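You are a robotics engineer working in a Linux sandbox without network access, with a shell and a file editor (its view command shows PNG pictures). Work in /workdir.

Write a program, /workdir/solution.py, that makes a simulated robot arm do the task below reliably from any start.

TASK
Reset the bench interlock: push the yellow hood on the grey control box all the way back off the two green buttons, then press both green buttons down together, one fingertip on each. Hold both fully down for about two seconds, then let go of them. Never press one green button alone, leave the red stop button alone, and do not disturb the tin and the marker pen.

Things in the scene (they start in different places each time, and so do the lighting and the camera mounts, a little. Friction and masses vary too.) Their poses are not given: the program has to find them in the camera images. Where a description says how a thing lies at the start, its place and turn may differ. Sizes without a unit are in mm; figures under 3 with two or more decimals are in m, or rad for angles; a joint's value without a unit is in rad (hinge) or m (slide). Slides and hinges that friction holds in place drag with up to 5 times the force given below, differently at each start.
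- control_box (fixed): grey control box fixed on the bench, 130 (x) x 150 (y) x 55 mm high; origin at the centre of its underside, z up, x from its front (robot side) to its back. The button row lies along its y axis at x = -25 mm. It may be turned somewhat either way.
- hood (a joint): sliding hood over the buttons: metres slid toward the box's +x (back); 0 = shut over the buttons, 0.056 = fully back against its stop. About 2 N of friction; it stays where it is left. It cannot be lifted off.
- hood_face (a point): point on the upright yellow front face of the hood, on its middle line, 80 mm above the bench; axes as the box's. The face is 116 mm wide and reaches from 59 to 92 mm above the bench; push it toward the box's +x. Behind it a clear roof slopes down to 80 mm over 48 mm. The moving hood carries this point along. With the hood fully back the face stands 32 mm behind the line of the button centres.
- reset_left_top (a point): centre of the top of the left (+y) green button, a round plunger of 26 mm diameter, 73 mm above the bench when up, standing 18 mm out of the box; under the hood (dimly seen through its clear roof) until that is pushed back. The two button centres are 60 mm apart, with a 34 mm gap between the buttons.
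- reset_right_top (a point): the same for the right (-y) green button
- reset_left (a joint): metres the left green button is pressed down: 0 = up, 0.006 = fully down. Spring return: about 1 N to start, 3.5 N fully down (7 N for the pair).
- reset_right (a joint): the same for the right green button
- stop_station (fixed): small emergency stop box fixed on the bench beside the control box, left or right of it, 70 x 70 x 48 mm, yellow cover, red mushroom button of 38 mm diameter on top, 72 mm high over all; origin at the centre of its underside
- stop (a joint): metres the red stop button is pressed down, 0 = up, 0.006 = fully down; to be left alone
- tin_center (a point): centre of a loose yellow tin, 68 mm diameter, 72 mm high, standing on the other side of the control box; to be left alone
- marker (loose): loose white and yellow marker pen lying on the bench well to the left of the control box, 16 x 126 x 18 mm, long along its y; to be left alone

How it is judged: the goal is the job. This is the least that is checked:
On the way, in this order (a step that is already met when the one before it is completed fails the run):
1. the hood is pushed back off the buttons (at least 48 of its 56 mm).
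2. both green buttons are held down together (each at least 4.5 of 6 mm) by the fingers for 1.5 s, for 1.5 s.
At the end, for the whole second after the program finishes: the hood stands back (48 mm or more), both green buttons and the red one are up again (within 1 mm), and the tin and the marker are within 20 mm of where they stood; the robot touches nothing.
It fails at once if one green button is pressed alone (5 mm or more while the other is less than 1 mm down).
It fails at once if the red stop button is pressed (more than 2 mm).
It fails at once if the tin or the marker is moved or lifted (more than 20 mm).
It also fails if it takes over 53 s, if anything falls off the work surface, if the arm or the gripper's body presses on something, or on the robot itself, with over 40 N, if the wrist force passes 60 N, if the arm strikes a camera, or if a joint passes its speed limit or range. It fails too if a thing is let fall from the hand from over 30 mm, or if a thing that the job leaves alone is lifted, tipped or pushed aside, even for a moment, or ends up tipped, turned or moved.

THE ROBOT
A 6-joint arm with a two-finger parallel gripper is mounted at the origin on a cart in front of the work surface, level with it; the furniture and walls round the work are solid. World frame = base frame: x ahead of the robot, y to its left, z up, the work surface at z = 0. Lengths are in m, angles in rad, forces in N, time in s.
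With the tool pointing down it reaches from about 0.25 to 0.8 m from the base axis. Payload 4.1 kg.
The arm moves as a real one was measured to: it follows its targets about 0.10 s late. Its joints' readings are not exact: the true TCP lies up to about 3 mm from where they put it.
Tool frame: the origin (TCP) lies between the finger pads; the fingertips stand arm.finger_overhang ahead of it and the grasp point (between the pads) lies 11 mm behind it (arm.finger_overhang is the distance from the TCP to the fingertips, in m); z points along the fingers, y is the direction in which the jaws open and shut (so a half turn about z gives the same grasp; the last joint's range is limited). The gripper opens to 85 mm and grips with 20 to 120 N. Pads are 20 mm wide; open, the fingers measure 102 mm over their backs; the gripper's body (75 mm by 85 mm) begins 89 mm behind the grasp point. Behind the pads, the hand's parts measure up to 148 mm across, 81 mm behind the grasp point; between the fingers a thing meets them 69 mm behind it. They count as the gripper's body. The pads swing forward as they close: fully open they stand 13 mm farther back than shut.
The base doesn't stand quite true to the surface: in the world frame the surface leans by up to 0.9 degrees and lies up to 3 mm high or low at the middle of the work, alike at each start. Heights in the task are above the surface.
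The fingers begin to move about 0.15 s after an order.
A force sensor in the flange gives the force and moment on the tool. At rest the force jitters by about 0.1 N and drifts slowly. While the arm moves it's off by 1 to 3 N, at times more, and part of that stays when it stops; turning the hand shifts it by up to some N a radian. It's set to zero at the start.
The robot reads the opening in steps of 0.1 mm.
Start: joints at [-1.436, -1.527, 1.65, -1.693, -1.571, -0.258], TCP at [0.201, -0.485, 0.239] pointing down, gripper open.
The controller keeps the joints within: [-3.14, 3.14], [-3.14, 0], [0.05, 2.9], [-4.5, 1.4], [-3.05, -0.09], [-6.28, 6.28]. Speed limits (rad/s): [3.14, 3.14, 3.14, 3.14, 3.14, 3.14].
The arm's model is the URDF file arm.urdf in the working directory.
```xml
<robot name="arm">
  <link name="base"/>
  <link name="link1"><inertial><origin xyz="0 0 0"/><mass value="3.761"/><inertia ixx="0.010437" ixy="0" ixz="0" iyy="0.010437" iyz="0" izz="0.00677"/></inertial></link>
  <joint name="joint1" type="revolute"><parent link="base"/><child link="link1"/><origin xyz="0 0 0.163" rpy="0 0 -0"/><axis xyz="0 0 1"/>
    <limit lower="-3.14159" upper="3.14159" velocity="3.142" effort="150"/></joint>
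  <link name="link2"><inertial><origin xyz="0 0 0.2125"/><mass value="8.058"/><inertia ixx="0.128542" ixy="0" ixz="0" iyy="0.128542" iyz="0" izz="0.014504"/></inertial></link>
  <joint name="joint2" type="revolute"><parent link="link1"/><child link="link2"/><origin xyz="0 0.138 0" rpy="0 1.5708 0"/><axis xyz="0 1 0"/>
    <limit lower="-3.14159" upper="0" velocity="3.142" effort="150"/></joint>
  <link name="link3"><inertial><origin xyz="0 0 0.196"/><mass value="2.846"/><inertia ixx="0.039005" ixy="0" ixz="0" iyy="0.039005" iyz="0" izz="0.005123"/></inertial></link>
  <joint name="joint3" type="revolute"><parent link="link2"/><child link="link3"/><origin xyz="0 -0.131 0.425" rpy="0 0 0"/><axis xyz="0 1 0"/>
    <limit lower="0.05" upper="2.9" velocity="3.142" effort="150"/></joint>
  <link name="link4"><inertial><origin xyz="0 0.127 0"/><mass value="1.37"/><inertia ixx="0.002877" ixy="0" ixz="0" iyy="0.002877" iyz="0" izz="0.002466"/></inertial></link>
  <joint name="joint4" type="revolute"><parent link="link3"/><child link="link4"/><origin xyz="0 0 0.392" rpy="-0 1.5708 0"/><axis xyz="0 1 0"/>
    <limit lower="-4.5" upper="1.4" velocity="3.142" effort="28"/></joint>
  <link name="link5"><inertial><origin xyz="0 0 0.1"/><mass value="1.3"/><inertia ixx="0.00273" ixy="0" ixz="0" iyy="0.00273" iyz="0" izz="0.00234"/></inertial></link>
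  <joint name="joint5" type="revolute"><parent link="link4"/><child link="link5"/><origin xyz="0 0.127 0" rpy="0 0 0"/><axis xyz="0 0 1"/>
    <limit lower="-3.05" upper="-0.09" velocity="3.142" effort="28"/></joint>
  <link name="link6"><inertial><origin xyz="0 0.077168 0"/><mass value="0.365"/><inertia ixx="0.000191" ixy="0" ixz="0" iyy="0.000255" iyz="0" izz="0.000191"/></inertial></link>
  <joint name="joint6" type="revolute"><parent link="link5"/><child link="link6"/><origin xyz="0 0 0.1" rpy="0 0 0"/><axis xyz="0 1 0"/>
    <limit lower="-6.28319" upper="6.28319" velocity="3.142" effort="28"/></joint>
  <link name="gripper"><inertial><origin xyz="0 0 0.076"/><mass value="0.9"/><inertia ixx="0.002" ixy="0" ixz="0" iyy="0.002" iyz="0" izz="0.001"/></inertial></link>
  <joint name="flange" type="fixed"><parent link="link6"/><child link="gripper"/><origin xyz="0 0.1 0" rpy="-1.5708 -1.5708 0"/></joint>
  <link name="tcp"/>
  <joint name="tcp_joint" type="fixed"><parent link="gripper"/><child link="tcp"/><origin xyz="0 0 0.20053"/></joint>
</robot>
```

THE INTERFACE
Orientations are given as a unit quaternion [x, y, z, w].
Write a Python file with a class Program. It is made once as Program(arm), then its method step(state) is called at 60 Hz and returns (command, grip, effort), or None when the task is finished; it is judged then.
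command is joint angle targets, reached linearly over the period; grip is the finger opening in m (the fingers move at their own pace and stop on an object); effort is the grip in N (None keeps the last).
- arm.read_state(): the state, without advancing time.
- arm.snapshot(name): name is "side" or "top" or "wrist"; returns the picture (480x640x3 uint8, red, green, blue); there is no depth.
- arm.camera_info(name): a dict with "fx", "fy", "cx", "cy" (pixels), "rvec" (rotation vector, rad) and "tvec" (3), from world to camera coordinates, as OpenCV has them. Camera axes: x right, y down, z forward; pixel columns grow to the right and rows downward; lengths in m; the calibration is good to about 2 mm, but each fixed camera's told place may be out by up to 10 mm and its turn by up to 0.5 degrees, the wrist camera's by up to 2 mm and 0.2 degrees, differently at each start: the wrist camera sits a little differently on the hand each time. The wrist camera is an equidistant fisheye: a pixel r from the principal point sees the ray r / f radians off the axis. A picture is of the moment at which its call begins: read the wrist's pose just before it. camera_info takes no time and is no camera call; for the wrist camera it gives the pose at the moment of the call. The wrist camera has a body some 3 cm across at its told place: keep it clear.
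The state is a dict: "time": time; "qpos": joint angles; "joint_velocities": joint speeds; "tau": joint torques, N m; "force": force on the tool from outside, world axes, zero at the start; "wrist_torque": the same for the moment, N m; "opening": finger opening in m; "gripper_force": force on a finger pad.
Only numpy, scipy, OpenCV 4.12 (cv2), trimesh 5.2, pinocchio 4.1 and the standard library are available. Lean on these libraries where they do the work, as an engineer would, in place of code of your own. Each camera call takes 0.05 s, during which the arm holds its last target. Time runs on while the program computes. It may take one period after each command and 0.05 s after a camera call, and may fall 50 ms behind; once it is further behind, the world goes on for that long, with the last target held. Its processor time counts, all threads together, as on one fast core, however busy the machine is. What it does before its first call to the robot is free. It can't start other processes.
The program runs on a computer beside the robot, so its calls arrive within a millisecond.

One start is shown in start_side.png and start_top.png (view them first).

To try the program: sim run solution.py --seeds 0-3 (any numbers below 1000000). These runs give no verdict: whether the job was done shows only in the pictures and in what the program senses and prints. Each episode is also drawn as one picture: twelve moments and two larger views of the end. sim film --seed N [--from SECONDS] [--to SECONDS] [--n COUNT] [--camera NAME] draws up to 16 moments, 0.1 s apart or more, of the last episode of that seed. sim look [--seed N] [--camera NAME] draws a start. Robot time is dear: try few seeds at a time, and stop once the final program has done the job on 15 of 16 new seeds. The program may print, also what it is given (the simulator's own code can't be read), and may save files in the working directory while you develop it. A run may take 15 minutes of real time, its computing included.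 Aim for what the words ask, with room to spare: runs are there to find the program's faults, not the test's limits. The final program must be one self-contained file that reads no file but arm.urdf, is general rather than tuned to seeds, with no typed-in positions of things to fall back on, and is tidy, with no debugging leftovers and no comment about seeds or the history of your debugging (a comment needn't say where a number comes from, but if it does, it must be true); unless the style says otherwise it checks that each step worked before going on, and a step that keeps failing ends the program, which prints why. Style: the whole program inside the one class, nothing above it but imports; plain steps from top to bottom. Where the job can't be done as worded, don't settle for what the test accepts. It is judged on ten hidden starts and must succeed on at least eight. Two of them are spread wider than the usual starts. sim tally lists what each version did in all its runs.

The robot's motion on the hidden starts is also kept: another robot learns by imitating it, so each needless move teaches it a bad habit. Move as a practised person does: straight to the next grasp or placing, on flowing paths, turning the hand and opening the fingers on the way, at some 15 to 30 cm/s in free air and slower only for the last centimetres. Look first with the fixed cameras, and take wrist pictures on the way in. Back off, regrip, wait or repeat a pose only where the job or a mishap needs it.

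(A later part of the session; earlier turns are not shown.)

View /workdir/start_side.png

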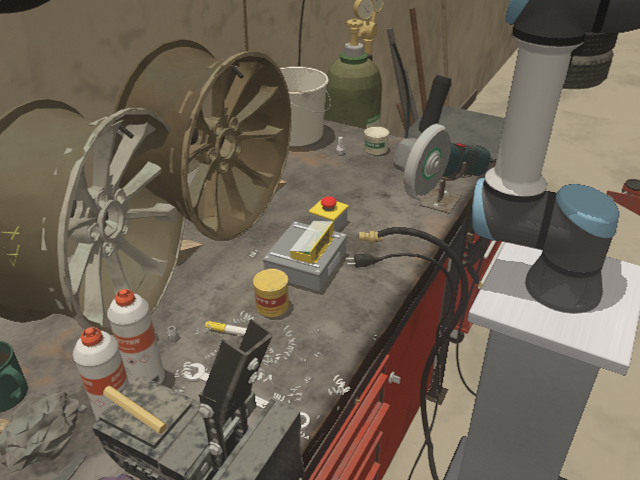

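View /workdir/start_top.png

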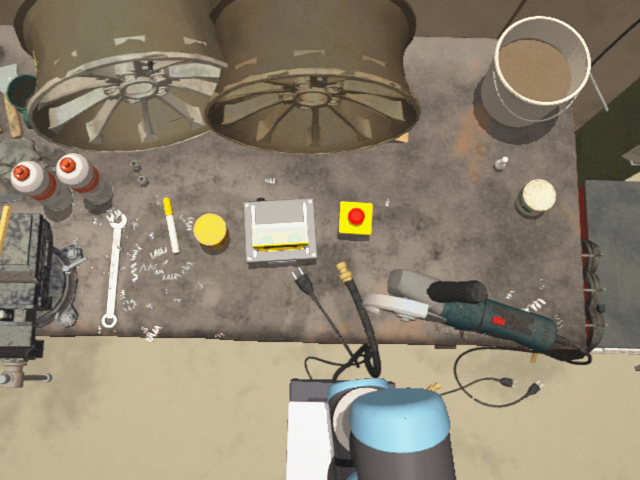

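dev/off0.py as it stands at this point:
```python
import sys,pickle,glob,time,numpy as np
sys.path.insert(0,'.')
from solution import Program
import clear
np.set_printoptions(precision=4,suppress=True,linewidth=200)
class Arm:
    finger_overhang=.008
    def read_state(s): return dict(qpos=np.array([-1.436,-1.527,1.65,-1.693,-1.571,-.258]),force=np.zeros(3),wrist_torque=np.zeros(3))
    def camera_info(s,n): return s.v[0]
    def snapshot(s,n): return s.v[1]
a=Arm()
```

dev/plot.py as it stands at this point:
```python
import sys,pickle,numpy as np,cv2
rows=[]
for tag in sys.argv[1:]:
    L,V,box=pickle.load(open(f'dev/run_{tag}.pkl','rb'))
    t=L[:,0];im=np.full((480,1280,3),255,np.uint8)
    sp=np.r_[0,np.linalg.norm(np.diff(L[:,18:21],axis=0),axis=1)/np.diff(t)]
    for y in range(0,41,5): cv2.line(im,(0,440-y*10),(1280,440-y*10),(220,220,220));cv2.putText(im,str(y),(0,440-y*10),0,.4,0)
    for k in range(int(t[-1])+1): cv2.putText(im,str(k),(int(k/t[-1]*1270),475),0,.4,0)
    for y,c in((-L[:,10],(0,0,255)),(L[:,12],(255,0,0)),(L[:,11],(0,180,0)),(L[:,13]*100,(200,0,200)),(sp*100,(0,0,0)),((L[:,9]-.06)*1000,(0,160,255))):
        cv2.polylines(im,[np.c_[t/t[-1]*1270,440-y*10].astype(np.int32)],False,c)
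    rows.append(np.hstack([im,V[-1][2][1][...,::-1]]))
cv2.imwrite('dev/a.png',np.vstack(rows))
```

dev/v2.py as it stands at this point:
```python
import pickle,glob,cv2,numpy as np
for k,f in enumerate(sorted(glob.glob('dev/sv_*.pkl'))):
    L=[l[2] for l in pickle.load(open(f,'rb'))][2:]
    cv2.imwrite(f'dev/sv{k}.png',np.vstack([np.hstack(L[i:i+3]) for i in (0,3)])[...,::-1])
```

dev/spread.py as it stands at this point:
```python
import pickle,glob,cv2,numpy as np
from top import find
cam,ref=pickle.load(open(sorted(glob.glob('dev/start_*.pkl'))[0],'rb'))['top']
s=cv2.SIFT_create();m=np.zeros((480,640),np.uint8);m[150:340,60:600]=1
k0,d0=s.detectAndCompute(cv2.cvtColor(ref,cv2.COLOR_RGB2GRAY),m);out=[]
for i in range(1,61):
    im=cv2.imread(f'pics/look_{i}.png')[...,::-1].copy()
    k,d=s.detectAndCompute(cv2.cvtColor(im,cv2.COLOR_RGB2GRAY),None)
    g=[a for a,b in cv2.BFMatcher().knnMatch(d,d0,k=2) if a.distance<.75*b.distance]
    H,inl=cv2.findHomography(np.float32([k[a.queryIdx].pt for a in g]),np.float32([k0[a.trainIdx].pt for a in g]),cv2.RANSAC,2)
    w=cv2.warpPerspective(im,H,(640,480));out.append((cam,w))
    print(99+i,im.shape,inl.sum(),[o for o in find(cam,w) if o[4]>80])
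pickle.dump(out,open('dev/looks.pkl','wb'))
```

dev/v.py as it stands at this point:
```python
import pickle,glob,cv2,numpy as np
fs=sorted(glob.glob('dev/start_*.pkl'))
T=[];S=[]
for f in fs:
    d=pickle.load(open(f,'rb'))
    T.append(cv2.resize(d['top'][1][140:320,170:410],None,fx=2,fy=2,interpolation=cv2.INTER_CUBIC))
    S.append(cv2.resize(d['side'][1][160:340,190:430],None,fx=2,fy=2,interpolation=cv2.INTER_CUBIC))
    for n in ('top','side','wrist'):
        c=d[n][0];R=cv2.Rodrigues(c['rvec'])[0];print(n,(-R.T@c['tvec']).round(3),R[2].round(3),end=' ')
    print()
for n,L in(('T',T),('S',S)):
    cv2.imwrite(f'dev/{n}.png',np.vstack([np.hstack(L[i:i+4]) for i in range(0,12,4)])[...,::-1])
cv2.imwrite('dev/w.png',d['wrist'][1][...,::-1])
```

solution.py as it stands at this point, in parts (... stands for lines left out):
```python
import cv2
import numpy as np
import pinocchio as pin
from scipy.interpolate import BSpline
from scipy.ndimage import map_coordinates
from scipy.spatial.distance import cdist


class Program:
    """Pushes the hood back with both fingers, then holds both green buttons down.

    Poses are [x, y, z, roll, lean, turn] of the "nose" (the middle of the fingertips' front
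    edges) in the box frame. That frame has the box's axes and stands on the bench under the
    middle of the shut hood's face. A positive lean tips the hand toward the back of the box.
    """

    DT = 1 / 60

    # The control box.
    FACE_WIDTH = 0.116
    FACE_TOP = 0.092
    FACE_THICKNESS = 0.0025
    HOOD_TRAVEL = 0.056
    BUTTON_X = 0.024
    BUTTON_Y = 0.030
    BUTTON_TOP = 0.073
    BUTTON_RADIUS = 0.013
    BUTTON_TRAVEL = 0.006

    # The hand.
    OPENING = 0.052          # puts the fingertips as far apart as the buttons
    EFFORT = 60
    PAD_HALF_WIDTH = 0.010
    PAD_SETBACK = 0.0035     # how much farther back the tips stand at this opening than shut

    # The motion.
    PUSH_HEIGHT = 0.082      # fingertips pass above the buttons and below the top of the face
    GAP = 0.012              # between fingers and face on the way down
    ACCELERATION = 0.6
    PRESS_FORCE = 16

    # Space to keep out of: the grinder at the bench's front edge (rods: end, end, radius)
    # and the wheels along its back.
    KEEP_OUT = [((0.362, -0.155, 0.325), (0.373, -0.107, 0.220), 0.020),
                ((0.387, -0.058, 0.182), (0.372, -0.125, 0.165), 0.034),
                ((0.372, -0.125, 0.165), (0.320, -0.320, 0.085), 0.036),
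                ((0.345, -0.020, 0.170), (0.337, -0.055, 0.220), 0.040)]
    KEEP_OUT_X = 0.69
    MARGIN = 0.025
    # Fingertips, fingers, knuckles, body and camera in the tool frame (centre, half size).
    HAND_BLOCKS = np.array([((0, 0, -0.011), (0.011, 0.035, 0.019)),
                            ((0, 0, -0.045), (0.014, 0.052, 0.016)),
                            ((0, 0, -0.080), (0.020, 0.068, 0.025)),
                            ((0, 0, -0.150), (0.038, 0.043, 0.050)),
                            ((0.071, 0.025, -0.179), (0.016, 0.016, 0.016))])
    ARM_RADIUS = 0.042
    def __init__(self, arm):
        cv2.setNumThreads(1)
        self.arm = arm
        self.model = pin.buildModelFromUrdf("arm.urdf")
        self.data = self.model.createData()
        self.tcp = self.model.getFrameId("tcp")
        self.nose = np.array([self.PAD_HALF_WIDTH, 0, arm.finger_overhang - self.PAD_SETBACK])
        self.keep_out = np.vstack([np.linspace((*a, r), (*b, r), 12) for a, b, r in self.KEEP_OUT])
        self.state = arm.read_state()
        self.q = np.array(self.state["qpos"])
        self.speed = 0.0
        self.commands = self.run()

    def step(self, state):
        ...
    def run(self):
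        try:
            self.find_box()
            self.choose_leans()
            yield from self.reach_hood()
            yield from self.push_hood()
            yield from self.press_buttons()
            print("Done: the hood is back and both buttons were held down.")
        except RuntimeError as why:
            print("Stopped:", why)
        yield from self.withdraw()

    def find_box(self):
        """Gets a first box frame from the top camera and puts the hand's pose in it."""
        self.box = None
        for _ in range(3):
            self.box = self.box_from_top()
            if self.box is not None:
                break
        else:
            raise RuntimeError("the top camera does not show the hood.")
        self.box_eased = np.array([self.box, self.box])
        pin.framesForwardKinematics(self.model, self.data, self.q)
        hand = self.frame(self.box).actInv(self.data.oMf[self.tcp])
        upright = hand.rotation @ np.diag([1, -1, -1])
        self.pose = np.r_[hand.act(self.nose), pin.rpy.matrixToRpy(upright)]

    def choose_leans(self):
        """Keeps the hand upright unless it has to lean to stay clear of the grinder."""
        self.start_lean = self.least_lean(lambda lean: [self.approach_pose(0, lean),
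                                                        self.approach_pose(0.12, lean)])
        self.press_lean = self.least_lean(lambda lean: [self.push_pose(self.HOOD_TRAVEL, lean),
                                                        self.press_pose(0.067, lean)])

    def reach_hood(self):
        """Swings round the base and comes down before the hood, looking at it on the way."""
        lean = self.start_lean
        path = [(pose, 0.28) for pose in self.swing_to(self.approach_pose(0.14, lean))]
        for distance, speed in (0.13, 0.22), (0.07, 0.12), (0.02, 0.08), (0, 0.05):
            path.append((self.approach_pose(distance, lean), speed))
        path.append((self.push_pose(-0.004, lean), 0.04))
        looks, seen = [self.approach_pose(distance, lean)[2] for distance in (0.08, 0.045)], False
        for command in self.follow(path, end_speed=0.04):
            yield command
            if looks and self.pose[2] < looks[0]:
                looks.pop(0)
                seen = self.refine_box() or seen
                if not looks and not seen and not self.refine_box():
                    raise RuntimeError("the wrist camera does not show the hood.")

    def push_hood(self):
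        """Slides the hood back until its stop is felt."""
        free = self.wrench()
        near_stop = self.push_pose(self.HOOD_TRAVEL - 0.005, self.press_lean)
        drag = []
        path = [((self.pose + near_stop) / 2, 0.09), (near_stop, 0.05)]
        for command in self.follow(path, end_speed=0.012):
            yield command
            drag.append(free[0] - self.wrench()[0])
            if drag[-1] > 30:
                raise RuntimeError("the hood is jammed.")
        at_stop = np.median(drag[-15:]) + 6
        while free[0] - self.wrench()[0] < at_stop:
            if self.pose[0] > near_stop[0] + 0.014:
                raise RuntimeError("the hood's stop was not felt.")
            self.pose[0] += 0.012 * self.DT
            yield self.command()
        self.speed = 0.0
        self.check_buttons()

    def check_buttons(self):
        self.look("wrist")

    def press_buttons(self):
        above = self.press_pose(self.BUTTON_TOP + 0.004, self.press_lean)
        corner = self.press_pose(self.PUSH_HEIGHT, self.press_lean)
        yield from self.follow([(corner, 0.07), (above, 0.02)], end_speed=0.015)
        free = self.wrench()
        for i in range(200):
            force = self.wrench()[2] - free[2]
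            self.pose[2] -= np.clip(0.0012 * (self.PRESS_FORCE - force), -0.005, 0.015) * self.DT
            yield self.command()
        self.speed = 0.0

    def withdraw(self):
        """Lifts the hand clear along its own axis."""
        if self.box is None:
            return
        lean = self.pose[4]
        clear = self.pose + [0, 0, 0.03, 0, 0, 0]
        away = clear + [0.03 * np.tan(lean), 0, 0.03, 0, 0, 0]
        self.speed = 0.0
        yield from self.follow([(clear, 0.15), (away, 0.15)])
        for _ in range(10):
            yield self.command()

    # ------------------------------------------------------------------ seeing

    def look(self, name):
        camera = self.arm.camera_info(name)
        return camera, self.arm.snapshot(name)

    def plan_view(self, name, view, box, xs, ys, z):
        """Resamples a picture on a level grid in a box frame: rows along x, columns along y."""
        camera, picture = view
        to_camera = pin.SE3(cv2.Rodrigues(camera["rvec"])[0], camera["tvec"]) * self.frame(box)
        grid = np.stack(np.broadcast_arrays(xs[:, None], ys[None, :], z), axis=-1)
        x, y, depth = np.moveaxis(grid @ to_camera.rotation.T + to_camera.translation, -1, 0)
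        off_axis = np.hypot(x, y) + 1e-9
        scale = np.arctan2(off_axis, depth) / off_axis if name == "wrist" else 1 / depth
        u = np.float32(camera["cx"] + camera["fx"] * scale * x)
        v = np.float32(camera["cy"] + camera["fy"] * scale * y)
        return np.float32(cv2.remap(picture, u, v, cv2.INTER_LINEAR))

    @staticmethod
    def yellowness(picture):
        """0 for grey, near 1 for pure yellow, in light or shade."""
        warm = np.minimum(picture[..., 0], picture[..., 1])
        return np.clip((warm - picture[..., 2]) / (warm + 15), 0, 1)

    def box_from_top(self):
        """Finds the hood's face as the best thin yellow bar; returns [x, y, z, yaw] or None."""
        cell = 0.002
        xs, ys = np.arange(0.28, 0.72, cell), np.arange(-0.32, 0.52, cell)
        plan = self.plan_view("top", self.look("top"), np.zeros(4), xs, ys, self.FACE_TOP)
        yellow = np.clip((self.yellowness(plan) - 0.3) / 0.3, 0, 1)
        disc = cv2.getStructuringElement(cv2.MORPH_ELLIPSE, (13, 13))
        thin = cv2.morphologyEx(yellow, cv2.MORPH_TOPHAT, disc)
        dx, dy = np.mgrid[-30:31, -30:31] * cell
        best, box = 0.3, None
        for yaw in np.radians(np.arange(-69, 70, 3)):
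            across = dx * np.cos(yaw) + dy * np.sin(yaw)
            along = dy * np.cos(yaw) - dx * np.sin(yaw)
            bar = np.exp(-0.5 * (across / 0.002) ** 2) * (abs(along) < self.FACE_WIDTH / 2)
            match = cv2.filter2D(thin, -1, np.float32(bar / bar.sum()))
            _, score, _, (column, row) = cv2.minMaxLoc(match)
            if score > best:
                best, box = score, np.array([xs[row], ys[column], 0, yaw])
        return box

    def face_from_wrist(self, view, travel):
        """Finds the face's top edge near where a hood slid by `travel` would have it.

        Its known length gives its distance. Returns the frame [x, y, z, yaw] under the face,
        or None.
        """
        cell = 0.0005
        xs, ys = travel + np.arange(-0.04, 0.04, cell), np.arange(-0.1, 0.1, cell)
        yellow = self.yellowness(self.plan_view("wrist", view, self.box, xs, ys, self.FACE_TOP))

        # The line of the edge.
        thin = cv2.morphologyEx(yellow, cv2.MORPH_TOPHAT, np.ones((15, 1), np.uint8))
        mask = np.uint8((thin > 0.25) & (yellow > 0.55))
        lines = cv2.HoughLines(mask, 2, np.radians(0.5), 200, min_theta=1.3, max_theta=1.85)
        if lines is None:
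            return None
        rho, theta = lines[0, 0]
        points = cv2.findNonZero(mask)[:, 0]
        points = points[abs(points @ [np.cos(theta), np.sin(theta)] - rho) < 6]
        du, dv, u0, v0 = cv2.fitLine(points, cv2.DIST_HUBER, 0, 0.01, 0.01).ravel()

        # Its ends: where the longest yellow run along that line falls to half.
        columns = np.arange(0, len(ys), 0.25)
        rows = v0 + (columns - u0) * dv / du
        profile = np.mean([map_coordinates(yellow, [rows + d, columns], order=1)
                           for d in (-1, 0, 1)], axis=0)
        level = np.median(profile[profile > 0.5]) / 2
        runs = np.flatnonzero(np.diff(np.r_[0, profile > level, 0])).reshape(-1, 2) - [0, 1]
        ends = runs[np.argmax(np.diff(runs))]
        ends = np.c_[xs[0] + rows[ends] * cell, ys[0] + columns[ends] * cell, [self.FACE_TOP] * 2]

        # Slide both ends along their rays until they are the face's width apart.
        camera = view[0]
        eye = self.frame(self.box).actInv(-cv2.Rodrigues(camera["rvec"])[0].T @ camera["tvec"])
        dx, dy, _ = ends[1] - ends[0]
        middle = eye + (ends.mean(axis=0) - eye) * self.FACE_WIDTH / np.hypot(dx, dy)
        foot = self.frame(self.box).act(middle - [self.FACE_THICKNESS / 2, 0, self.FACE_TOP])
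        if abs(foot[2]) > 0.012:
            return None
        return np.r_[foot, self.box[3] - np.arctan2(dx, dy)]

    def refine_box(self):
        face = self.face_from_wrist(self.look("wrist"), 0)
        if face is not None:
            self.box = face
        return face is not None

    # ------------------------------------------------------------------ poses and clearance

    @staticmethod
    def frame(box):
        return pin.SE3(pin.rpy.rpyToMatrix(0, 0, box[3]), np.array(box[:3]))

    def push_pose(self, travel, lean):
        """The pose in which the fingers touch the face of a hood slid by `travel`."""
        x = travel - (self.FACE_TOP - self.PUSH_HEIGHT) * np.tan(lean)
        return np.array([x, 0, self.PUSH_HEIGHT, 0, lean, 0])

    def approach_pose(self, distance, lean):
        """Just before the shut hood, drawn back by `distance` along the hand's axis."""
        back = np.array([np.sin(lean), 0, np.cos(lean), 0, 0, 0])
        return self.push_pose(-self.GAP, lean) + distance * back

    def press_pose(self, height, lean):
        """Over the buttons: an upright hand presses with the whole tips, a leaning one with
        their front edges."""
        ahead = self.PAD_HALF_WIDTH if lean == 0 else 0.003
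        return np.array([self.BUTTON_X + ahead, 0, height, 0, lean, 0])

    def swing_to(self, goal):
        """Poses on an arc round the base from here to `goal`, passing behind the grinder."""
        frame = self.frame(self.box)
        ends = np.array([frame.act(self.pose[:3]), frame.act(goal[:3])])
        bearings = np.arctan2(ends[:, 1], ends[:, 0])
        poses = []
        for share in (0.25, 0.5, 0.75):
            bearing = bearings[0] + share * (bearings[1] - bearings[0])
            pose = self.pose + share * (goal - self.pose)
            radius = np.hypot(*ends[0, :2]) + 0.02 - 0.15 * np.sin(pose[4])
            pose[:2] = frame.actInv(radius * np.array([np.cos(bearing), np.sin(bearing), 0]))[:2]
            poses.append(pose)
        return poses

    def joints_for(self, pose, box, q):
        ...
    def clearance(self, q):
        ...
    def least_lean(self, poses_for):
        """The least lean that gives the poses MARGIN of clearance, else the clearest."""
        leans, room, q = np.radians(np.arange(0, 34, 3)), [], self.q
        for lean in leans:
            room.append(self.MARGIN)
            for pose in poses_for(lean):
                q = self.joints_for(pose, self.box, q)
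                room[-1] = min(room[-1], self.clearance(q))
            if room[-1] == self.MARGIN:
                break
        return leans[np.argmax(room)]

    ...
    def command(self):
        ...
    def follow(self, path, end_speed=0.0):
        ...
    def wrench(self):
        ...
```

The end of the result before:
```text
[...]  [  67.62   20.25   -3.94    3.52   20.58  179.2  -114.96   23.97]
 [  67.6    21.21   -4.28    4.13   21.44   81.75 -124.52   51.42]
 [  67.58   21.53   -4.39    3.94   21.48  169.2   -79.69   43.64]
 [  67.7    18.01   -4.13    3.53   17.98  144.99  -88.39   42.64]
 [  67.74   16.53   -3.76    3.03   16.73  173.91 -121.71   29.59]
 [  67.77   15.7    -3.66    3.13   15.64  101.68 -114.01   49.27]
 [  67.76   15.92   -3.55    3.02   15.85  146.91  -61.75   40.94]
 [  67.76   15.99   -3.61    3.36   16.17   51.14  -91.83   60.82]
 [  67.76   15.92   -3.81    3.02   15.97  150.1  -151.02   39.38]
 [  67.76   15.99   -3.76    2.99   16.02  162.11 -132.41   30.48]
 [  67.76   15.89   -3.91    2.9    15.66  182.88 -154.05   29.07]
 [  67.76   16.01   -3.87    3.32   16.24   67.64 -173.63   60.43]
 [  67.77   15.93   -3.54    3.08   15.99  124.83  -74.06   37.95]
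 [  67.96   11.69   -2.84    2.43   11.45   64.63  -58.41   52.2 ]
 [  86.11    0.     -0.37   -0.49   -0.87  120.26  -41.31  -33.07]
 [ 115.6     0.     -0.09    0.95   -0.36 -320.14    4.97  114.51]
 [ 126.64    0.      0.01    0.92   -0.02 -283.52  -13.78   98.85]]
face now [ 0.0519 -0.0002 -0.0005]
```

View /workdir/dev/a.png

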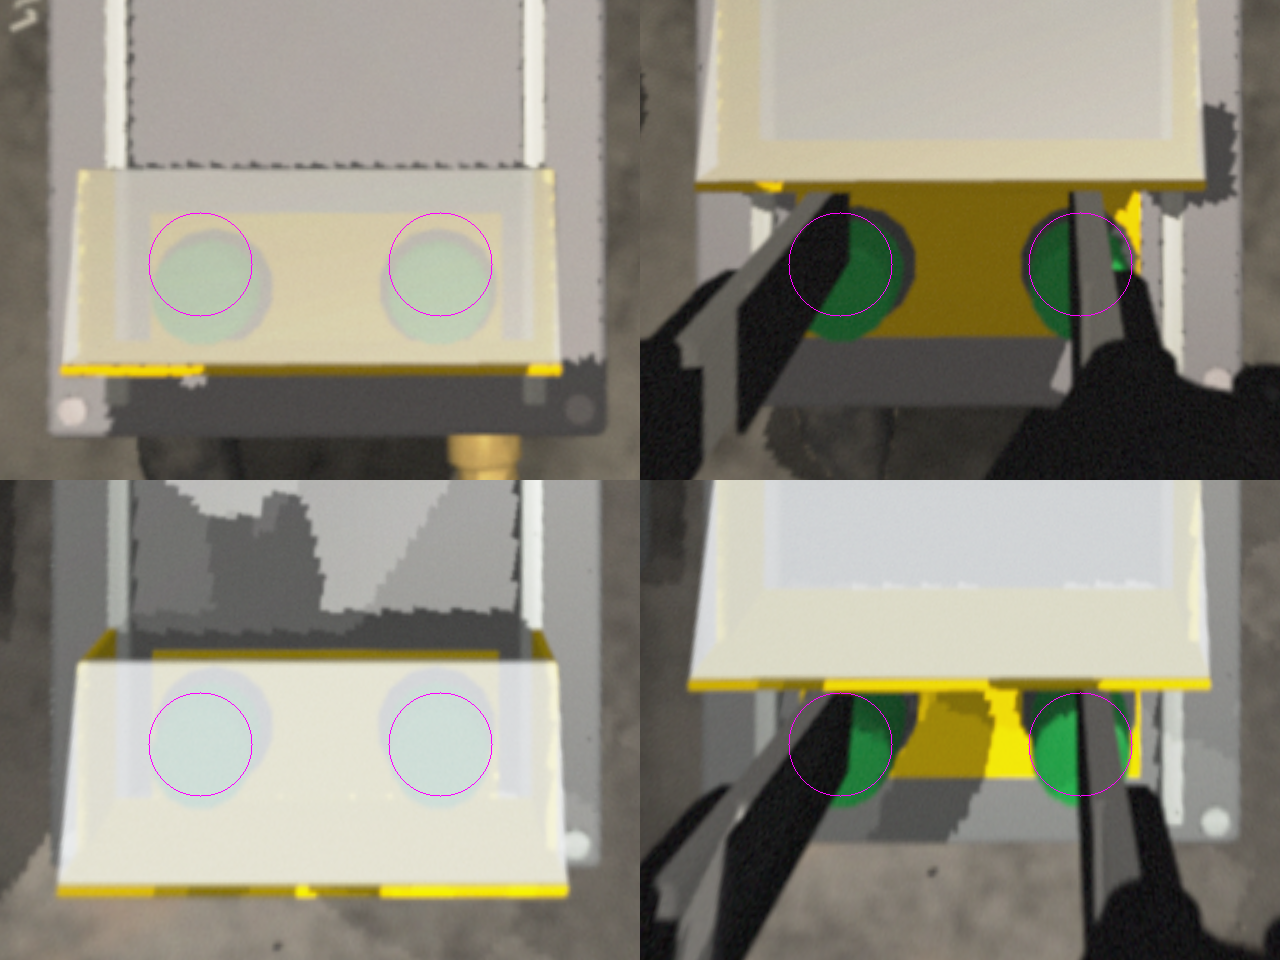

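```bash
cd /workdir; python3 - <<'E'
s=open('solution.py').read()
def rep(a,b):
    global s
    assert a in s,a
    s=s.replace(a,b)
def between(a,b,new):
    global s
    i,j=s.index(a),s.index(b); s=s[:i]+new+s[j:]
rep('''    middle of the shut hood's face. A positive lean tips the hand toward the back of the box.''',
'''    middle of the hood's face as it is at the start (it may be a little open). A positive lean
    tips the hand toward the back of the box.''')
rep('''    BUTTON_X = 0.024
''','''    BUTTON_TO_STOP = 0.032   # from the button centres to the face when the hood is fully back
''')
rep('''    BUTTON_TRAVEL = 0.006
''','''    BUTTON_TRAVEL = 0.006
    SPRING_FORCE = 7         # of the pair, fully down
''')
rep('''shut

    # The motion''','''shut
    SENSOR_TO_TCP = 0.30     # the lever of the wrist's moment reading

    # The motion''')
rep('''    PRESS_FORCE = 16
''','''    CREEP = 0.012            # speed for meeting a hard stop
    PRESS_FORCE = 20
    HOLD_TIME = 2.1
''')
rep('''        self.speed = 0.0
        self.commands''','''        self.speed = 0.0
        self.box = None
        self.stop_x = self.HOOD_TRAVEL   # where the face will stand with the hood fully back
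        self.commands''')
rep('''        self.box = None
        for _ in range(3):''','''        for _ in range(3):''')
between('    def choose_leans','    def withdraw','''    def choose_leans(self):
        """Keeps the hand upright unless it has to lean to stay clear of the grinder."""
        bottom = self.BUTTON_TOP - self.BUTTON_TRAVEL
        self.start_lean = self.least_lean(lambda lean: [self.approach_pose(0, lean),
                                                        self.approach_pose(0.12, lean)])
        self.press_lean = self.least_lean(lambda lean: [self.push_pose(self.stop_x, lean),
                                                        self.press_pose(bottom, lean)])

    def reach_hood(self):
        """Swings round the base and comes down before the hood, looking at it on the way."""
        lean = self.start_lean
        path = [(pose, 0.28) for pose in self.swing_to(self.approach_pose(0.14, lean))]
        for distance, speed in (0.13, 0.22), (0.07, 0.12), (0.02, 0.08), (0, 0.05):
            path.append((self.approach_pose(distance, lean), speed))
        path.append((self.push_pose(-0.004, lean), 0.04))
        look_heights = [self.approach_pose(distance, lean)[2] for distance in (0.08, 0.045)]
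        seen = False
        for command in self.follow(path, end_speed=0.04):
            yield command
            if look_heights and self.pose[2] < look_heights[0]:
                look_heights.pop(0)
                seen = self.refine_box() or seen
                if not (look_heights or seen or self.refine_box()):
                    raise RuntimeError("the wrist camera does not show the hood.")

    def push_hood(self):
        """Slides the hood to its stop and checks by eye that it is clear of the buttons."""
        free = self.wrench()[0]
        near_stop = self.push_pose(self.stop_x - 0.005, self.press_lean)
        path = [((self.pose + near_stop) / 2, 0.09), (near_stop, 0.04)]
        drag = []
        for command in self.follow(path, end_speed=self.CREEP):
            yield command
            drag.append(free - self.wrench()[0])
            if drag[-1] > 18:
                break
        for extra_force in 6, 16:
            while free - self.wrench()[0] < np.median(drag[-20:]) + extra_force:
                if self.pose[0] > self.HOOD_TRAVEL + 0.008:
                    raise RuntimeError("the hood's stop was not felt.")
                self.pose[0] += self.CREEP * self.DT
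                yield self.command()
            self.pose[0], self.speed = self.measured_nose()[0], 0.0
            self.stop_x = self.pose[0] - self.push_pose(0, self.pose[4])[0]
            yield self.command()
            buttons_x = self.buttons_from_wrist(self.look("wrist"), self.stop_x - 0.05, self.stop_x)
            if buttons_x is not None and self.stop_x - buttons_x > self.BUTTON_TO_STOP - 0.005:
                return
        raise RuntimeError("the hood does not go all the way back off the buttons.")

    def press_buttons(self):
        """Draws back over the buttons, presses them and holds them down."""
        for _ in range(2):
            over = self.press_pose(self.PUSH_HEIGHT, self.press_lean)
            close = self.press_pose(self.BUTTON_TOP + 0.004, self.press_lean)
            yield from self.follow([(over, 0.07), (close, 0.03)], end_speed=0.015)
            fault = yield from self.press_and_hold()
            self.speed = 0.0
            if fault is None:
                return
            print("Letting go:", fault)
            yield from self.follow([(over, 0.07)])
        raise RuntimeError("the buttons could not be held down together.")

    def press_and_hold(self):
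        """Presses by feel. Returns None after a full hold, else what went wrong."""
        # Down to the first touch.
        while self.finger_force() < 0.5:
            if self.pose[2] < self.BUTTON_TOP - 0.008:
                return "no button was felt."
            self.pose[2] -= 0.015 * self.DT
            yield self.command()
        top = self.measured_nose()[2]

        # Through the springs, which load the fingers evenly, to the hard stop.
        even = []
        while self.finger_force() < self.SPRING_FORCE + 2:
            depth = top - self.measured_nose()[2]
            if depth > 0.0025 and self.finger_force() < 0.4 * self.SPRING_FORCE:
                return "only one button was felt."
            if depth > self.BUTTON_TRAVEL + 0.003:
                return "the buttons' stop was not felt."
            even.append(self.imbalance())
            self.pose[2] -= self.CREEP * self.DT
            yield self.command()
        if top - self.measured_nose()[2] < self.BUTTON_TRAVEL - 0.0015:
            return "the fingers were stopped too early."
        even = np.mean(even[-20:])

        # Hold the force, rolling the hand until both fingers share it.
        weaker = []
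        for _ in range(round(self.HOLD_TIME / self.DT)):
            force, imbalance = self.finger_force(), self.imbalance() - even
            weaker.append((force - abs(imbalance)) / 2)
            self.pose[2] -= 0.0004 * (self.PRESS_FORCE - force) * self.DT
            self.pose[3] = np.clip(self.pose[3] + 0.002 * imbalance * self.DT, -0.02, 0.02)
            yield self.command()
        if np.mean(weaker[20:]) < self.SPRING_FORCE / 2:
            return "one button was not fully down."
        return None

''')
between('    def refine_box','    # ------------------------------------------------------------------ poses','''    def buttons_from_wrist(self, view, nearest, farthest):
        """The x of the button centres in the given range, from their front rims, or None."""
        cell = 0.0005
        xs, ys = np.arange(nearest - 0.018, farthest + 0.002, cell), np.arange(-0.05, 0.05, cell)
        plan = self.plan_view("wrist", view, self.box, xs, ys, self.BUTTON_TOP)
        green = np.maximum(plan[..., 1] - plan[..., 0], 0) / (plan[..., 1] + 30)
        centres = np.arange(nearest, farthest, cell)
        angles = np.linspace(-1.2, 1.2, 40)

        def rim(y, radius):
            rows = (centres[:, None] - radius * np.cos(angles) - xs[0]) / cell
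            columns = (y + radius * np.sin(angles) - ys[0]) / cell
            return map_coordinates(green, np.broadcast_arrays(rows, columns), order=1).mean(axis=1)

        contrast = np.array([rim(y, self.BUTTON_RADIUS - 0.0015) - rim(y, self.BUTTON_RADIUS + 0.0015)
                             for y in (-self.BUTTON_Y, self.BUTTON_Y)])
        best = contrast.sum(axis=0).argmax()
        return centres[best] if contrast[:, best].min() > 0.01 else None

    def refine_box(self):
        """Corrects the box frame and the place of the hood's stop from one wrist picture."""
        view = self.look("wrist")
        box = self.box_from_wrist(view)
        if box is None:
            return False
        self.box = box
        shut = self.HOOD_TRAVEL - self.BUTTON_TO_STOP
        buttons_x = self.buttons_from_wrist(view, 0, shut + 0.004)
        # Glare on the roof can hide the buttons: then expect the stop early.
        self.stop_x = self.BUTTON_TO_STOP + (0.012 if buttons_x is None else buttons_x)
        return True

''')
rep('''    def face_from_wrist(self, view, travel):
        """Finds the face's top edge near where a hood slid by `travel` would have it.

        Its known length gives its distance. Returns the frame [x, y, z, yaw] under the face,
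        or None.
        """''','''    def box_from_wrist(self, view):
        """Finds the face's top edge near where it is expected; returns [x, y, z, yaw] or None."""''')
rep("travel + np.arange(-0.04","np.arange(-0.04")
rep('''self.BUTTON_X + ahead''','''self.stop_x - self.BUTTON_TO_STOP + ahead''')
rep("Just before the shut hood","Just before the hood")
s+='''
    def measured_nose(self):
        pin.framesForwardKinematics(self.model, self.data, np.array(self.state["qpos"]))
        return self.frame(self.box).actInv(self.data.oMf[self.tcp].act(self.nose))

    def finger_force(self):
        """The force on both pads together."""
        return 2 * self.state["gripper_force"]

    def imbalance(self):
        """The left finger's load less the right one's, plus the wrist sensor's offset."""
        _, sideways, _, moment, _, _ = self.wrench()
        height = (self.SENSOR_TO_TCP + self.nose[2]) * np.cos(self.pose[4])
        return (moment - height * sideways) / self.BUTTON_Y
'''
open('solution.py','w').write(s)
E
cat > dev/b.py <<'E'
from off0 import *
for f in sorted(glob.glob('dev/sv_*.pkl')):
    p=Program(a)
    for pp,c,im in pickle.load(open(f,'rb'))[5:]:
        p.box=np.array([pp[0]+.035*np.cos(pp[3]),pp[1]+.035*np.sin(pp[3]),0,pp[3]]);a.v=c,im;t=time.time();p.refine_box();print(pp[2],p.box,p.stop_x,time.time()-t)
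for f in glob.glob('dev/run_*'):
    L,V,box=pickle.load(open(f,'rb'));p=Program(a)
    for v in V[1:3]: p.box=v[3];a.v=v[2];p.refine_box();print(f,p.stop_x)
    print(p.buttons_from_wrist(V[3][2],0,.05)+.032)
E
python3 dev/b.py
```

```text
0.22 [ 0.4579  0.1073 -0.0027  0.3741] 0.049 0.015220880508422852
0.17 [ 0.4579  0.1074 -0.0022  0.3749] 0.049 0.012514114379882812
0.13 [ 0.4577  0.1075 -0.0021  0.3754] 0.0485 0.01017308235168457
0.22 [ 0.4697  0.0401 -0.0037  0.0992] 0.0485 0.011447906494140625
0.17 [ 0.4695  0.0403 -0.0036  0.0991] 0.0485 0.010437965393066406
0.13 [ 0.4692  0.0405 -0.0038  0.0989] 0.048 0.010355472564697266
dev/run_177080927.pkl 0.049
dev/run_177080927.pkl 0.0495
0.05
dev/run_397901763.pkl 0.053500000000000006
dev/run_397901763.pkl 0.053500000000000006
0.053500000000000006
```

```bash
cd /workdir; mkdir -p dev/old; mv dev/run_* dev/old; cat > dev/sum.py <<'E'
import sys,pickle,glob,os,numpy as np,cv2
from off0 import *
fs=sorted(glob.glob('dev/run_*'),key=os.path.getmtime);ims=[]
for f in fs:
    L,V,box=pickle.load(open(f,'rb'));k=V[3][1] if len(V)>3 else len(L)-1;F=2*L[:,17];t=L[:,0]
    i=np.argmax(F>.3);j=k+15+np.argmax(F[k+15:]>.3);h=np.flatnonzero(F[j:]>9)+j
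    p=Program(a);p.box=V[2][3];a.v=V[2][2];ok=p.refine_box();eye=p.stop_x;p.box=box
    stop=L[k,1]+.01*np.tan(L[k,5]);bx=p.buttons_from_wrist(V[3][2],stop-.05,stop)
    two=j+np.argmax(F[j:]>1.9)
    l=L[j,5];imb=(L[:,13]-.3045*np.cos(l)*L[:,11])/.03;imb-=imb[h[0]-20:h[0]].mean()
    print(f[8:-4],box.round(3),'lean %d/%d'%tuple(np.degrees([L[i-10,5],l]).round()),'dlook',(1000*(V[2][3]-box)[:3]).round(1),'pre %.1f'%np.linalg.norm(L[:i-2,10:13],axis=1).max(),'touchx %.1f'%(1000*(L[i,7]+.01*np.tan(L[i,5]))),'drag %.1f peak %.0f'%(np.median(F[i:k]),F[:k+15].max()),
      'stop eye/felt/chk %.1f %.1f %.1f'%(eye*1e3,stop*1e3,(bx or 0)*1e3+32),'top %.1f 2nd %.2f depth %.1f'%(L[j,9]*1e3,(L[j,9]-L[two,9])*1e3,(L[j,9]-L[h[-20],9])*1e3),'Fpk %.0f hold %.2f imb %.1f roll %.4f'%(F[j:].max(),t[h[-1]]-t[h[0]],imb[h[30:-15]].mean(),L[h[-20],4]),'n',len(V),'T %.1f'%t[-1])
    im=p.plan_view('wrist',V[3][2],box,np.arange(.09,-.03,-.0004),np.arange(.08,-.08,-.0004),.073).astype(np.uint8)
    for y in(125,275): cv2.circle(im,(y,int((.09-stop+.032)/.0004)),32,(255,0,255))
    ims.append(im)
while len(ims)%4: ims.append(ims[0]*0)
cv2.imwrite('dev/b.png',np.vstack([np.hstack(ims[i:i+4]) for i in range(0,len(ims),4)])[...,::-1])
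E
cat solution.py dev/tail.py > t.py; for s in 120 126 137 106; do sim run t.py --seeds $s; done; python3 dev/sum.py;  python3 dev/plot.py $(ls -tr dev/run_* | sed 's/.*run_//;s/.pkl//')
```

View /workdir/dev/a.png

```text
seed 120: ran (10.47 s, 0.07 s of it while the program computed)
  peaks (forces smoothed over 0.04 s; joint_speed as a share of its limit): {'wrist_N': 22.75, 'joint_speed': 0.19}
  printed:
    Done: the hood is back and both buttons were held down.
    tag 393925102 box [ 0.4365 -0.09   -0.0055 -0.0626] leans [30. 21.] [None, [0.434, -0.098, 0.0, -0.0524], [0.4361, -0.0898, -0.0062, -0.0625], [0.4365, -0.09, -0.0055, -0.0626]]
seed 120 drawn, picture: /workdir/pics/film_17_120.png
1 run
seed 126: ran (11.82 s, 0.07 s of it while the program computed)
  peaks (forces smoothed over 0.04 s; joint_speed as a share of its limit): {'wrist_N': 23.78, 'joint_speed': 0.17}
  printed:
    Done: the hood is back and both buttons were held down.
    tag 974900585 box [ 0.4718  0.2798 -0.0034  0.9213] leans [0. 0.] [None, [0.472, 0.276, 0.0, 0.8901], [0.4721, 0.2798, -0.0037, 0.9217], [0.4718, 0.2798, -0.0034, 0.9213]]
seed 126 drawn, picture: /workdir/pics/film_18_126.png
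1 run
seed 137: ran (10.69 s, 0.09 s of it while the program computed)
  peaks (forces smoothed over 0.04 s; joint_speed as a share of its limit): {'wrist_N': 24.53, 'joint_speed': 0.17}
  printed:
    Done: the hood is back and both buttons were held down.
    tag 855935942 box [ 0.5516 -0.0398 -0.0059  0.2637] leans [9. 3.] [None, [0.534, -0.028, 0.0, 0.2618], [0.5519, -0.04, -0.0059, 0.2613], [0.5516, -0.0398, -0.0059, 0.2637]]
seed 137 drawn, picture: /workdir/pics/film_19_137.png
1 run
seed 106: ran (10.7 s, 0.08 s of it while the program computed)
  peaks (forces smoothed over 0.04 s; joint_speed as a share of its limit): {'wrist_N': 22.67, 'joint_speed': 0.21}
  printed:
    Done: the hood is back and both buttons were held down.
    tag 872106756 box [ 0.4474 -0.0649 -0.0034  0.3703] leans [33. 24.] [None, [0.44, -0.064, 0.0, 0.3665], [0.4479, -0.0645, -0.0031, 0.3607], [0.4474, -0.0649, -0.0034, 0.3703]]
seed 106 drawn, picture: /workdir/pics/film_20_106.png
1 run
393925102 [ 0.436 -0.09  -0.005 -0.063] lean 30/21 dlook [-0.4  0.3 -0.7] pre 2.4 touchx -0.1 drag 6.7 peak 15 stop eye/felt/chk 56.5 55.9 56.9 top 76.5 2nd 0.51 depth 6.9 Fpk 23 hold 2.20 imb 0.3 roll 0.0064 n 4 T 9.2
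974900585 [ 0.472  0.28  -0.003  0.921] lean 0/0 dlook [ 0.2  0.1 -0.2] pre 2.5 touchx 1.5 drag 9.4 peak 19 stop eye/felt/chk 48.0 48.5 48.5 top 76.5 2nd 0.24 depth 6.3 Fpk 23 hold 2.18 imb -0.4 roll 0.0066 n 4 T 10.5
855935942 [ 0.552 -0.04  -0.006  0.264] lean 9/3 dlook [ 0.3 -0.2 -0. ] pre 5.0 touchx -1.1 drag 2.8 peak 13 stop eye/felt/chk 54.0 51.7 53.7 top 76.4 2nd 0.46 depth 6.5 Fpk 23 hold 2.18 imb 0.3 roll 0.0045 n 4 T 9.4
872106756 [ 0.447 -0.065 -0.003  0.37 ] lean 33/24 dlook [0.5 0.4 0.3] pre 4.5 touchx 1.0 drag 7.6 peak 15 stop eye/felt/chk 53.5 52.5 53.0 top 74.6 2nd 0.48 depth 6.9 Fpk 23 hold 2.20 imb 0.5 roll 0.0065 n 4 T 9.4
```

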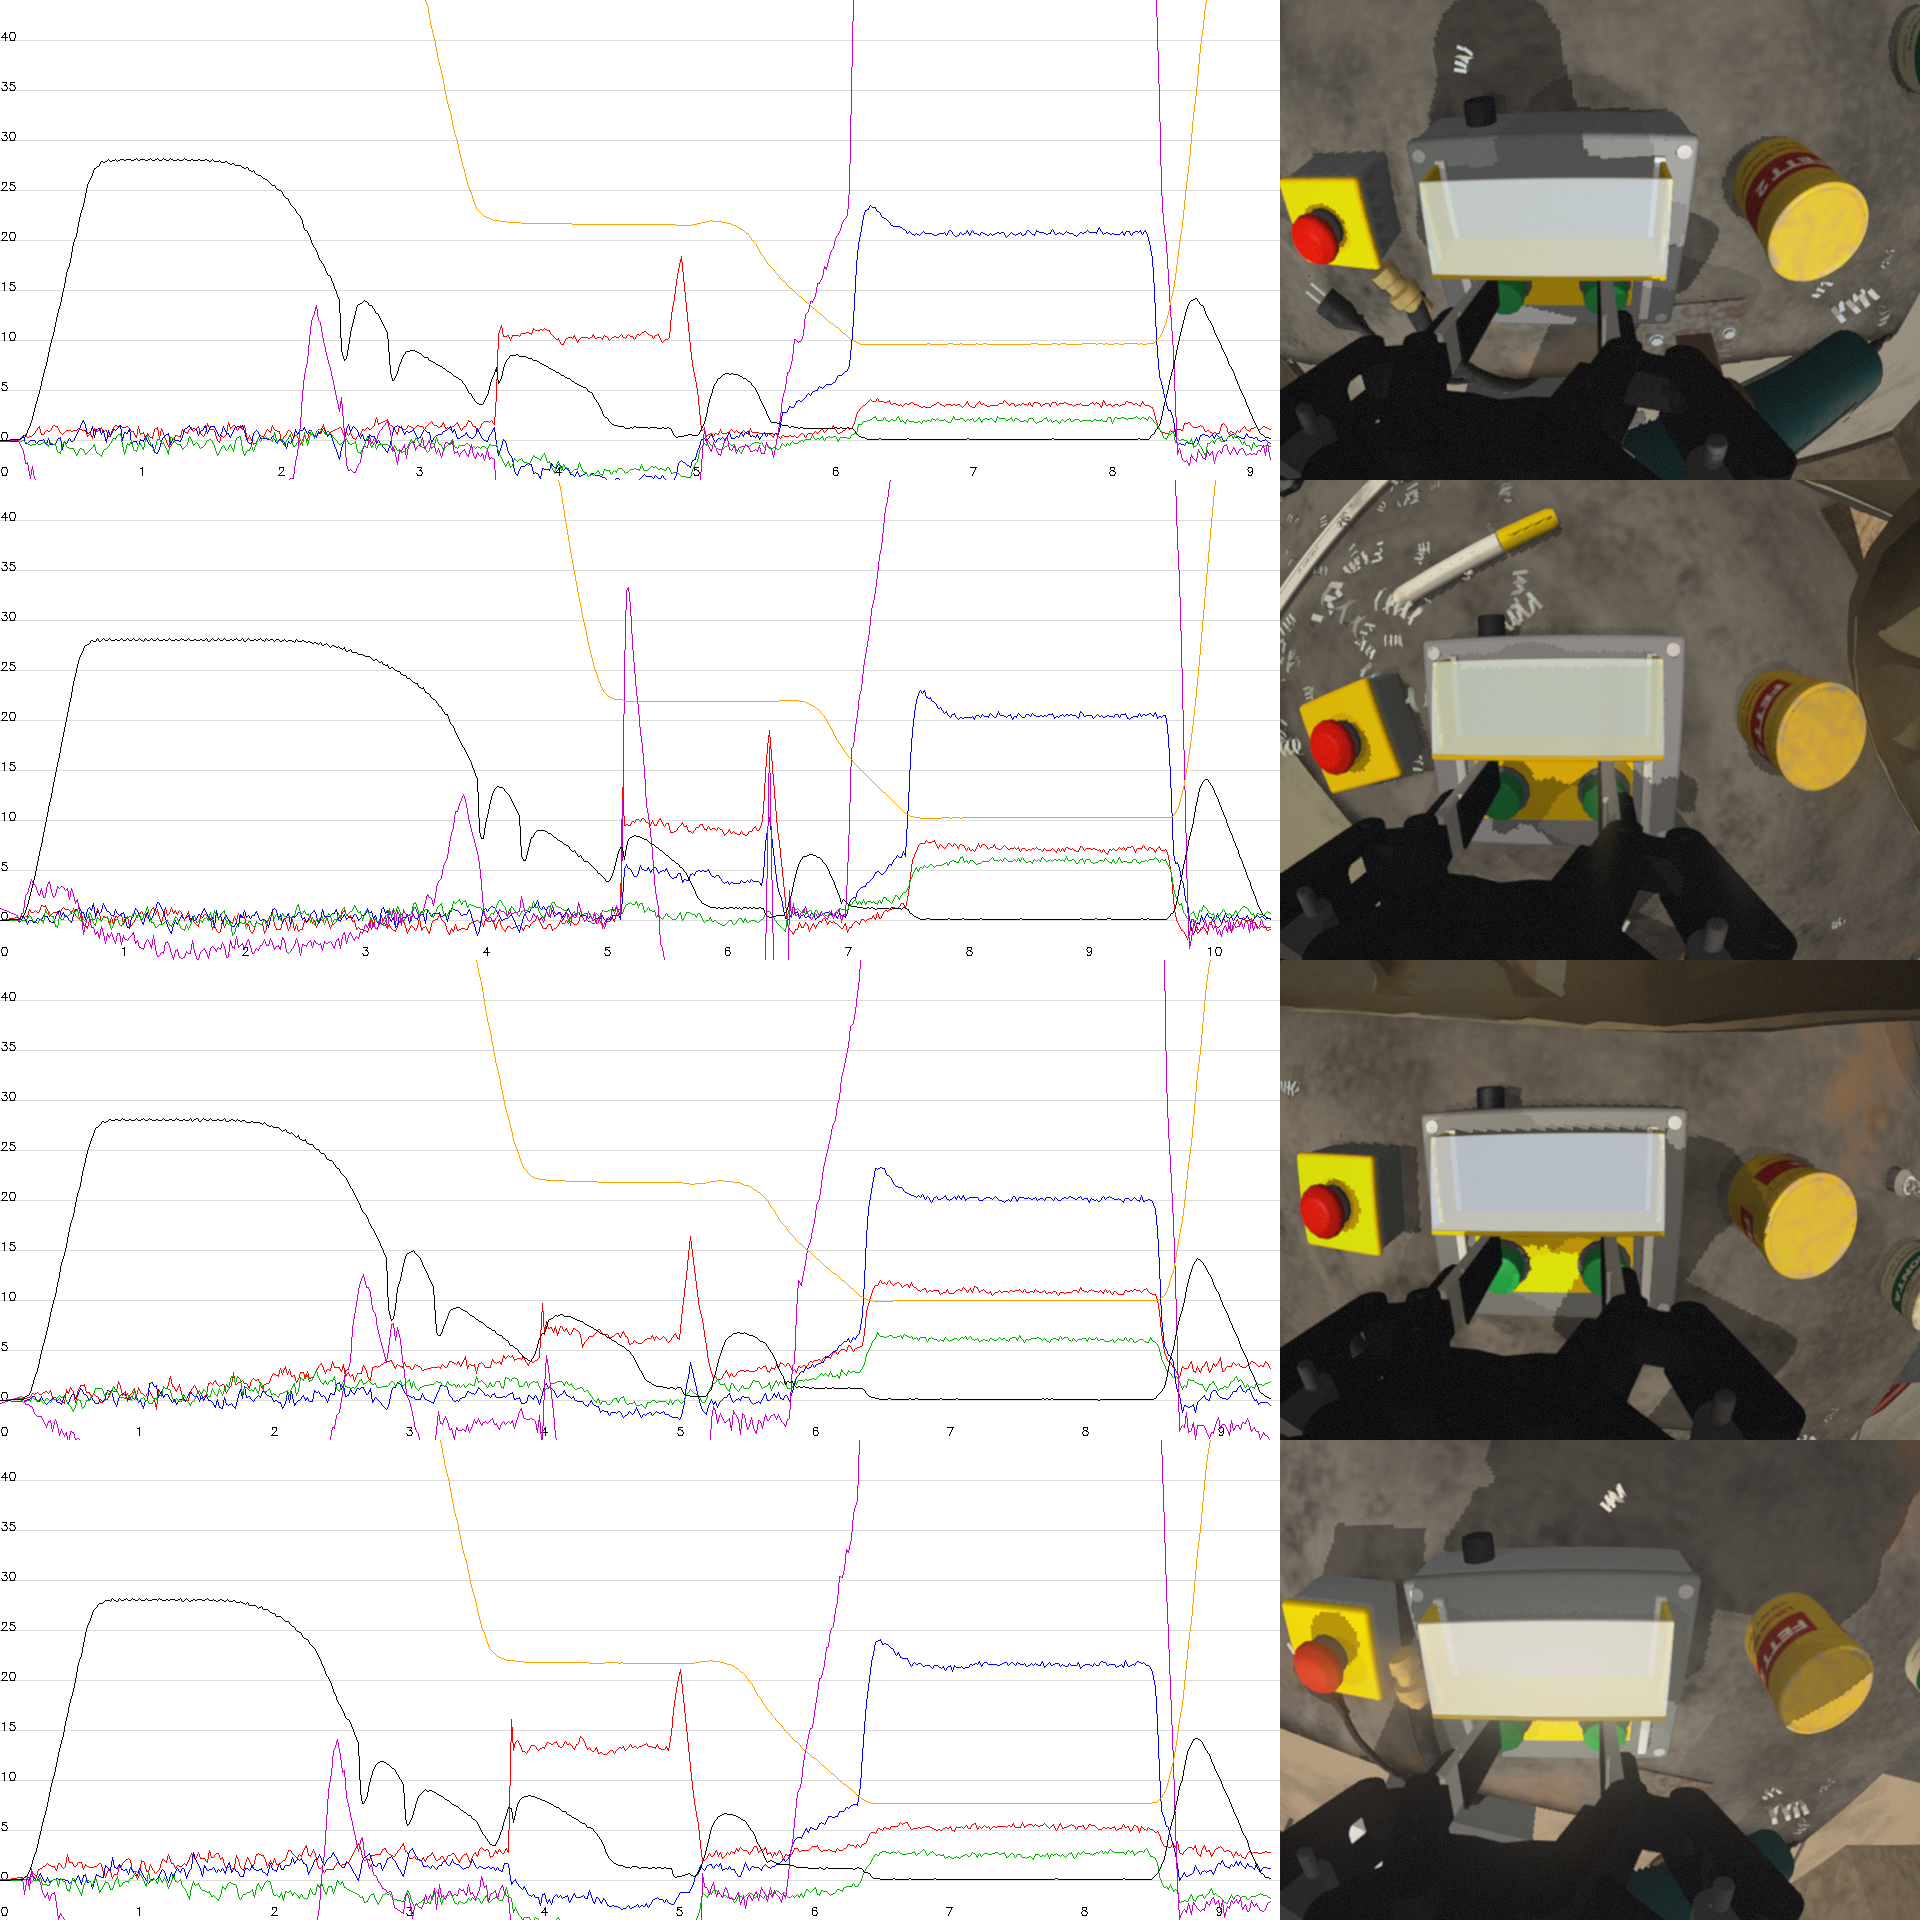

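```bash
cd /workdir; python3 - <<'E'
s=open('solution.py').read()
def rep(a,b):
    global s
    assert a in s,a
    s=s.replace(a,b)
def between(a,b,new):
    global s
    i,j=s.index(a),s.index(b); s=s[:i]+new+s[j:]
rep("PAD_SETBACK = 0.0035     # how much farther back the tips stand at this opening than shut","PAD_SETBACK = 0.0015     # at this opening the tips stand a little behind the overhang")
rep("            self.choose_leans()\n","")
between("    def choose_leans","    def reach_hood","")
rep('''        lean = self.start_lean
''','''        lean = self.least_lean(lambda lean: [self.approach_pose(0, lean),
                                             self.approach_pose(0.12, lean)])
''')
rep('''        free = self.wrench()[0]
        near_stop = self.push_pose(self.stop_x - 0.005, self.press_lean)
''','''        bottom = self.BUTTON_TOP - self.BUTTON_TRAVEL
        lean = self.least_lean(lambda lean: [self.push_pose(self.stop_x, lean),
                                             self.press_pose(bottom, lean)])
        free = self.wrench()[0]
        near_stop = self.push_pose(self.stop_x - 0.005, lean)
''')
rep("drag[-1] > 18","drag[-1] > 25")
rep("self.BUTTON_TO_STOP - 0.005:","self.BUTTON_TO_STOP - 0.006:")
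rep('''        for _ in range(2):
            over = self.press_pose(self.PUSH_HEIGHT, self.press_lean)
            close = self.press_pose(self.BUTTON_TOP + 0.004, self.press_lean)
''','''        over = self.press_pose(self.PUSH_HEIGHT, self.pose[4])
        close = self.press_pose(self.BUTTON_TOP + 0.004, self.pose[4])
        for _ in range(2):
''')
rep('''        x = travel - (self.FACE_TOP - self.PUSH_HEIGHT) * np.tan(lean)
        return np.array([x, 0, self.PUSH_HEIGHT, 0, lean, 0])
''','''        x = travel - (self.FACE_TOP - self.PUSH_HEIGHT) * np.tan(max(lean, 0))
        return np.array([x, 0, self.PUSH_HEIGHT + self.heel_drop(lean) / 2, 0, lean, 0])
''')
between("    def press_pose","    def swing_to",'''    def press_pose(self, height, lean):
        """Puts the fingertips, or a leaning hand's lower tip edges, over the buttons."""
        x = self.stop_x - self.BUTTON_TO_STOP + self.PAD_HALF_WIDTH - 0.007 * np.sign(lean)
        return np.array([x, 0, height + self.heel_drop(lean), 0, lean, 0])

    def heel_drop(self, lean):
        """How far the fingertips' rear edges hang below the nose."""
        return 2 * self.PAD_HALF_WIDTH * np.sin(max(-lean, 0))

''')
rep("leans, room, q = np.radians(np.arange(0, 34, 3)), [], self.q","leans, room, q = np.radians(sorted(range(-12, 34, 3), key=abs)), [], self.q")
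rep("The least lean that gives the poses MARGIN of clearance, else the clearest.","The least lean that keeps the poses MARGIN off the keep-out space, else the clearest.")
rep("Lifts the hand clear along its own axis.","Lifts the hand clear of the box.")
open('solution.py','w').write(s)
E
sed -i "s/'leans',np.degrees(\[s.start_lean,s.press_lean\]),.*/)/" dev/tail.py
cat > dev/sc.py <<'E'
from off0 import *
import cv2
vs=pickle.load(open('dev/looks.pkl','rb'))+[pickle.load(open(f,'rb'))['top'] for f in glob.glob('dev/start_*')]
o=cv2.minMaxLoc;r=[]
for v in vs:
    M=[];cv2.minMaxLoc=lambda m:(M.append(m),o(m))[1]
    a.v=v;b=Program(a).box_from_top();m=np.max(M,0);best=m.max();i,j=np.unravel_index(m.argmax(),m.shape);m[max(0,i-35):i+35,max(0,j-35):j+35]=0;r.append((best,m.max()))
r=np.array(r);print(np.sort(r[:,0])[:8],np.sort(r[:,1])[-8:],np.sort(r[:,0]/r[:,1])[:5])
E
python3 dev/sc.py
mv dev/run_* dev/old; (sed 's/KEEP_OUT_X = 0.69/KEEP_OUT_X = 0.645/' solution.py; cat dev/tail.py) > t.py; sim run t.py --seeds 143; python3 dev/sum.py
```

```text
[0.5062 0.5604 0.606  0.6221 0.6229 0.6345 0.6359 0.6364] [0.447  0.4474 0.4507 0.4662 0.4667 0.4815 0.4926 0.6184] [1.0277 1.2435 1.292  1.331  1.4302]
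seed 143: ran (11.67 s, 0.07 s of it while the program computed)
  peaks (forces smoothed over 0.04 s; joint_speed as a share of its limit): {'wrist_N': 25.9, 'joint_speed': 0.17}
  printed:
    Done: the hood is back and both buttons were held down.
    tag 137597414 box [ 0.5312  0.192  -0.0055  0.3429]
seed 143 drawn, picture: /workdir/pics/film_21_143.png
1 run
137597414 [ 0.531  0.192 -0.005  0.343] lean 0/-12 dlook [ 0.1  0.6 -0. ] pre 3.0 touchx 1.1 drag 9.1 peak 19 stop eye/felt/chk 51.0 50.2 51.7 top 79.8 2nd 0.44 depth 6.6 Fpk 22 hold 2.20 imb 0.2 roll 0.0050 n 4 T 10.4
```

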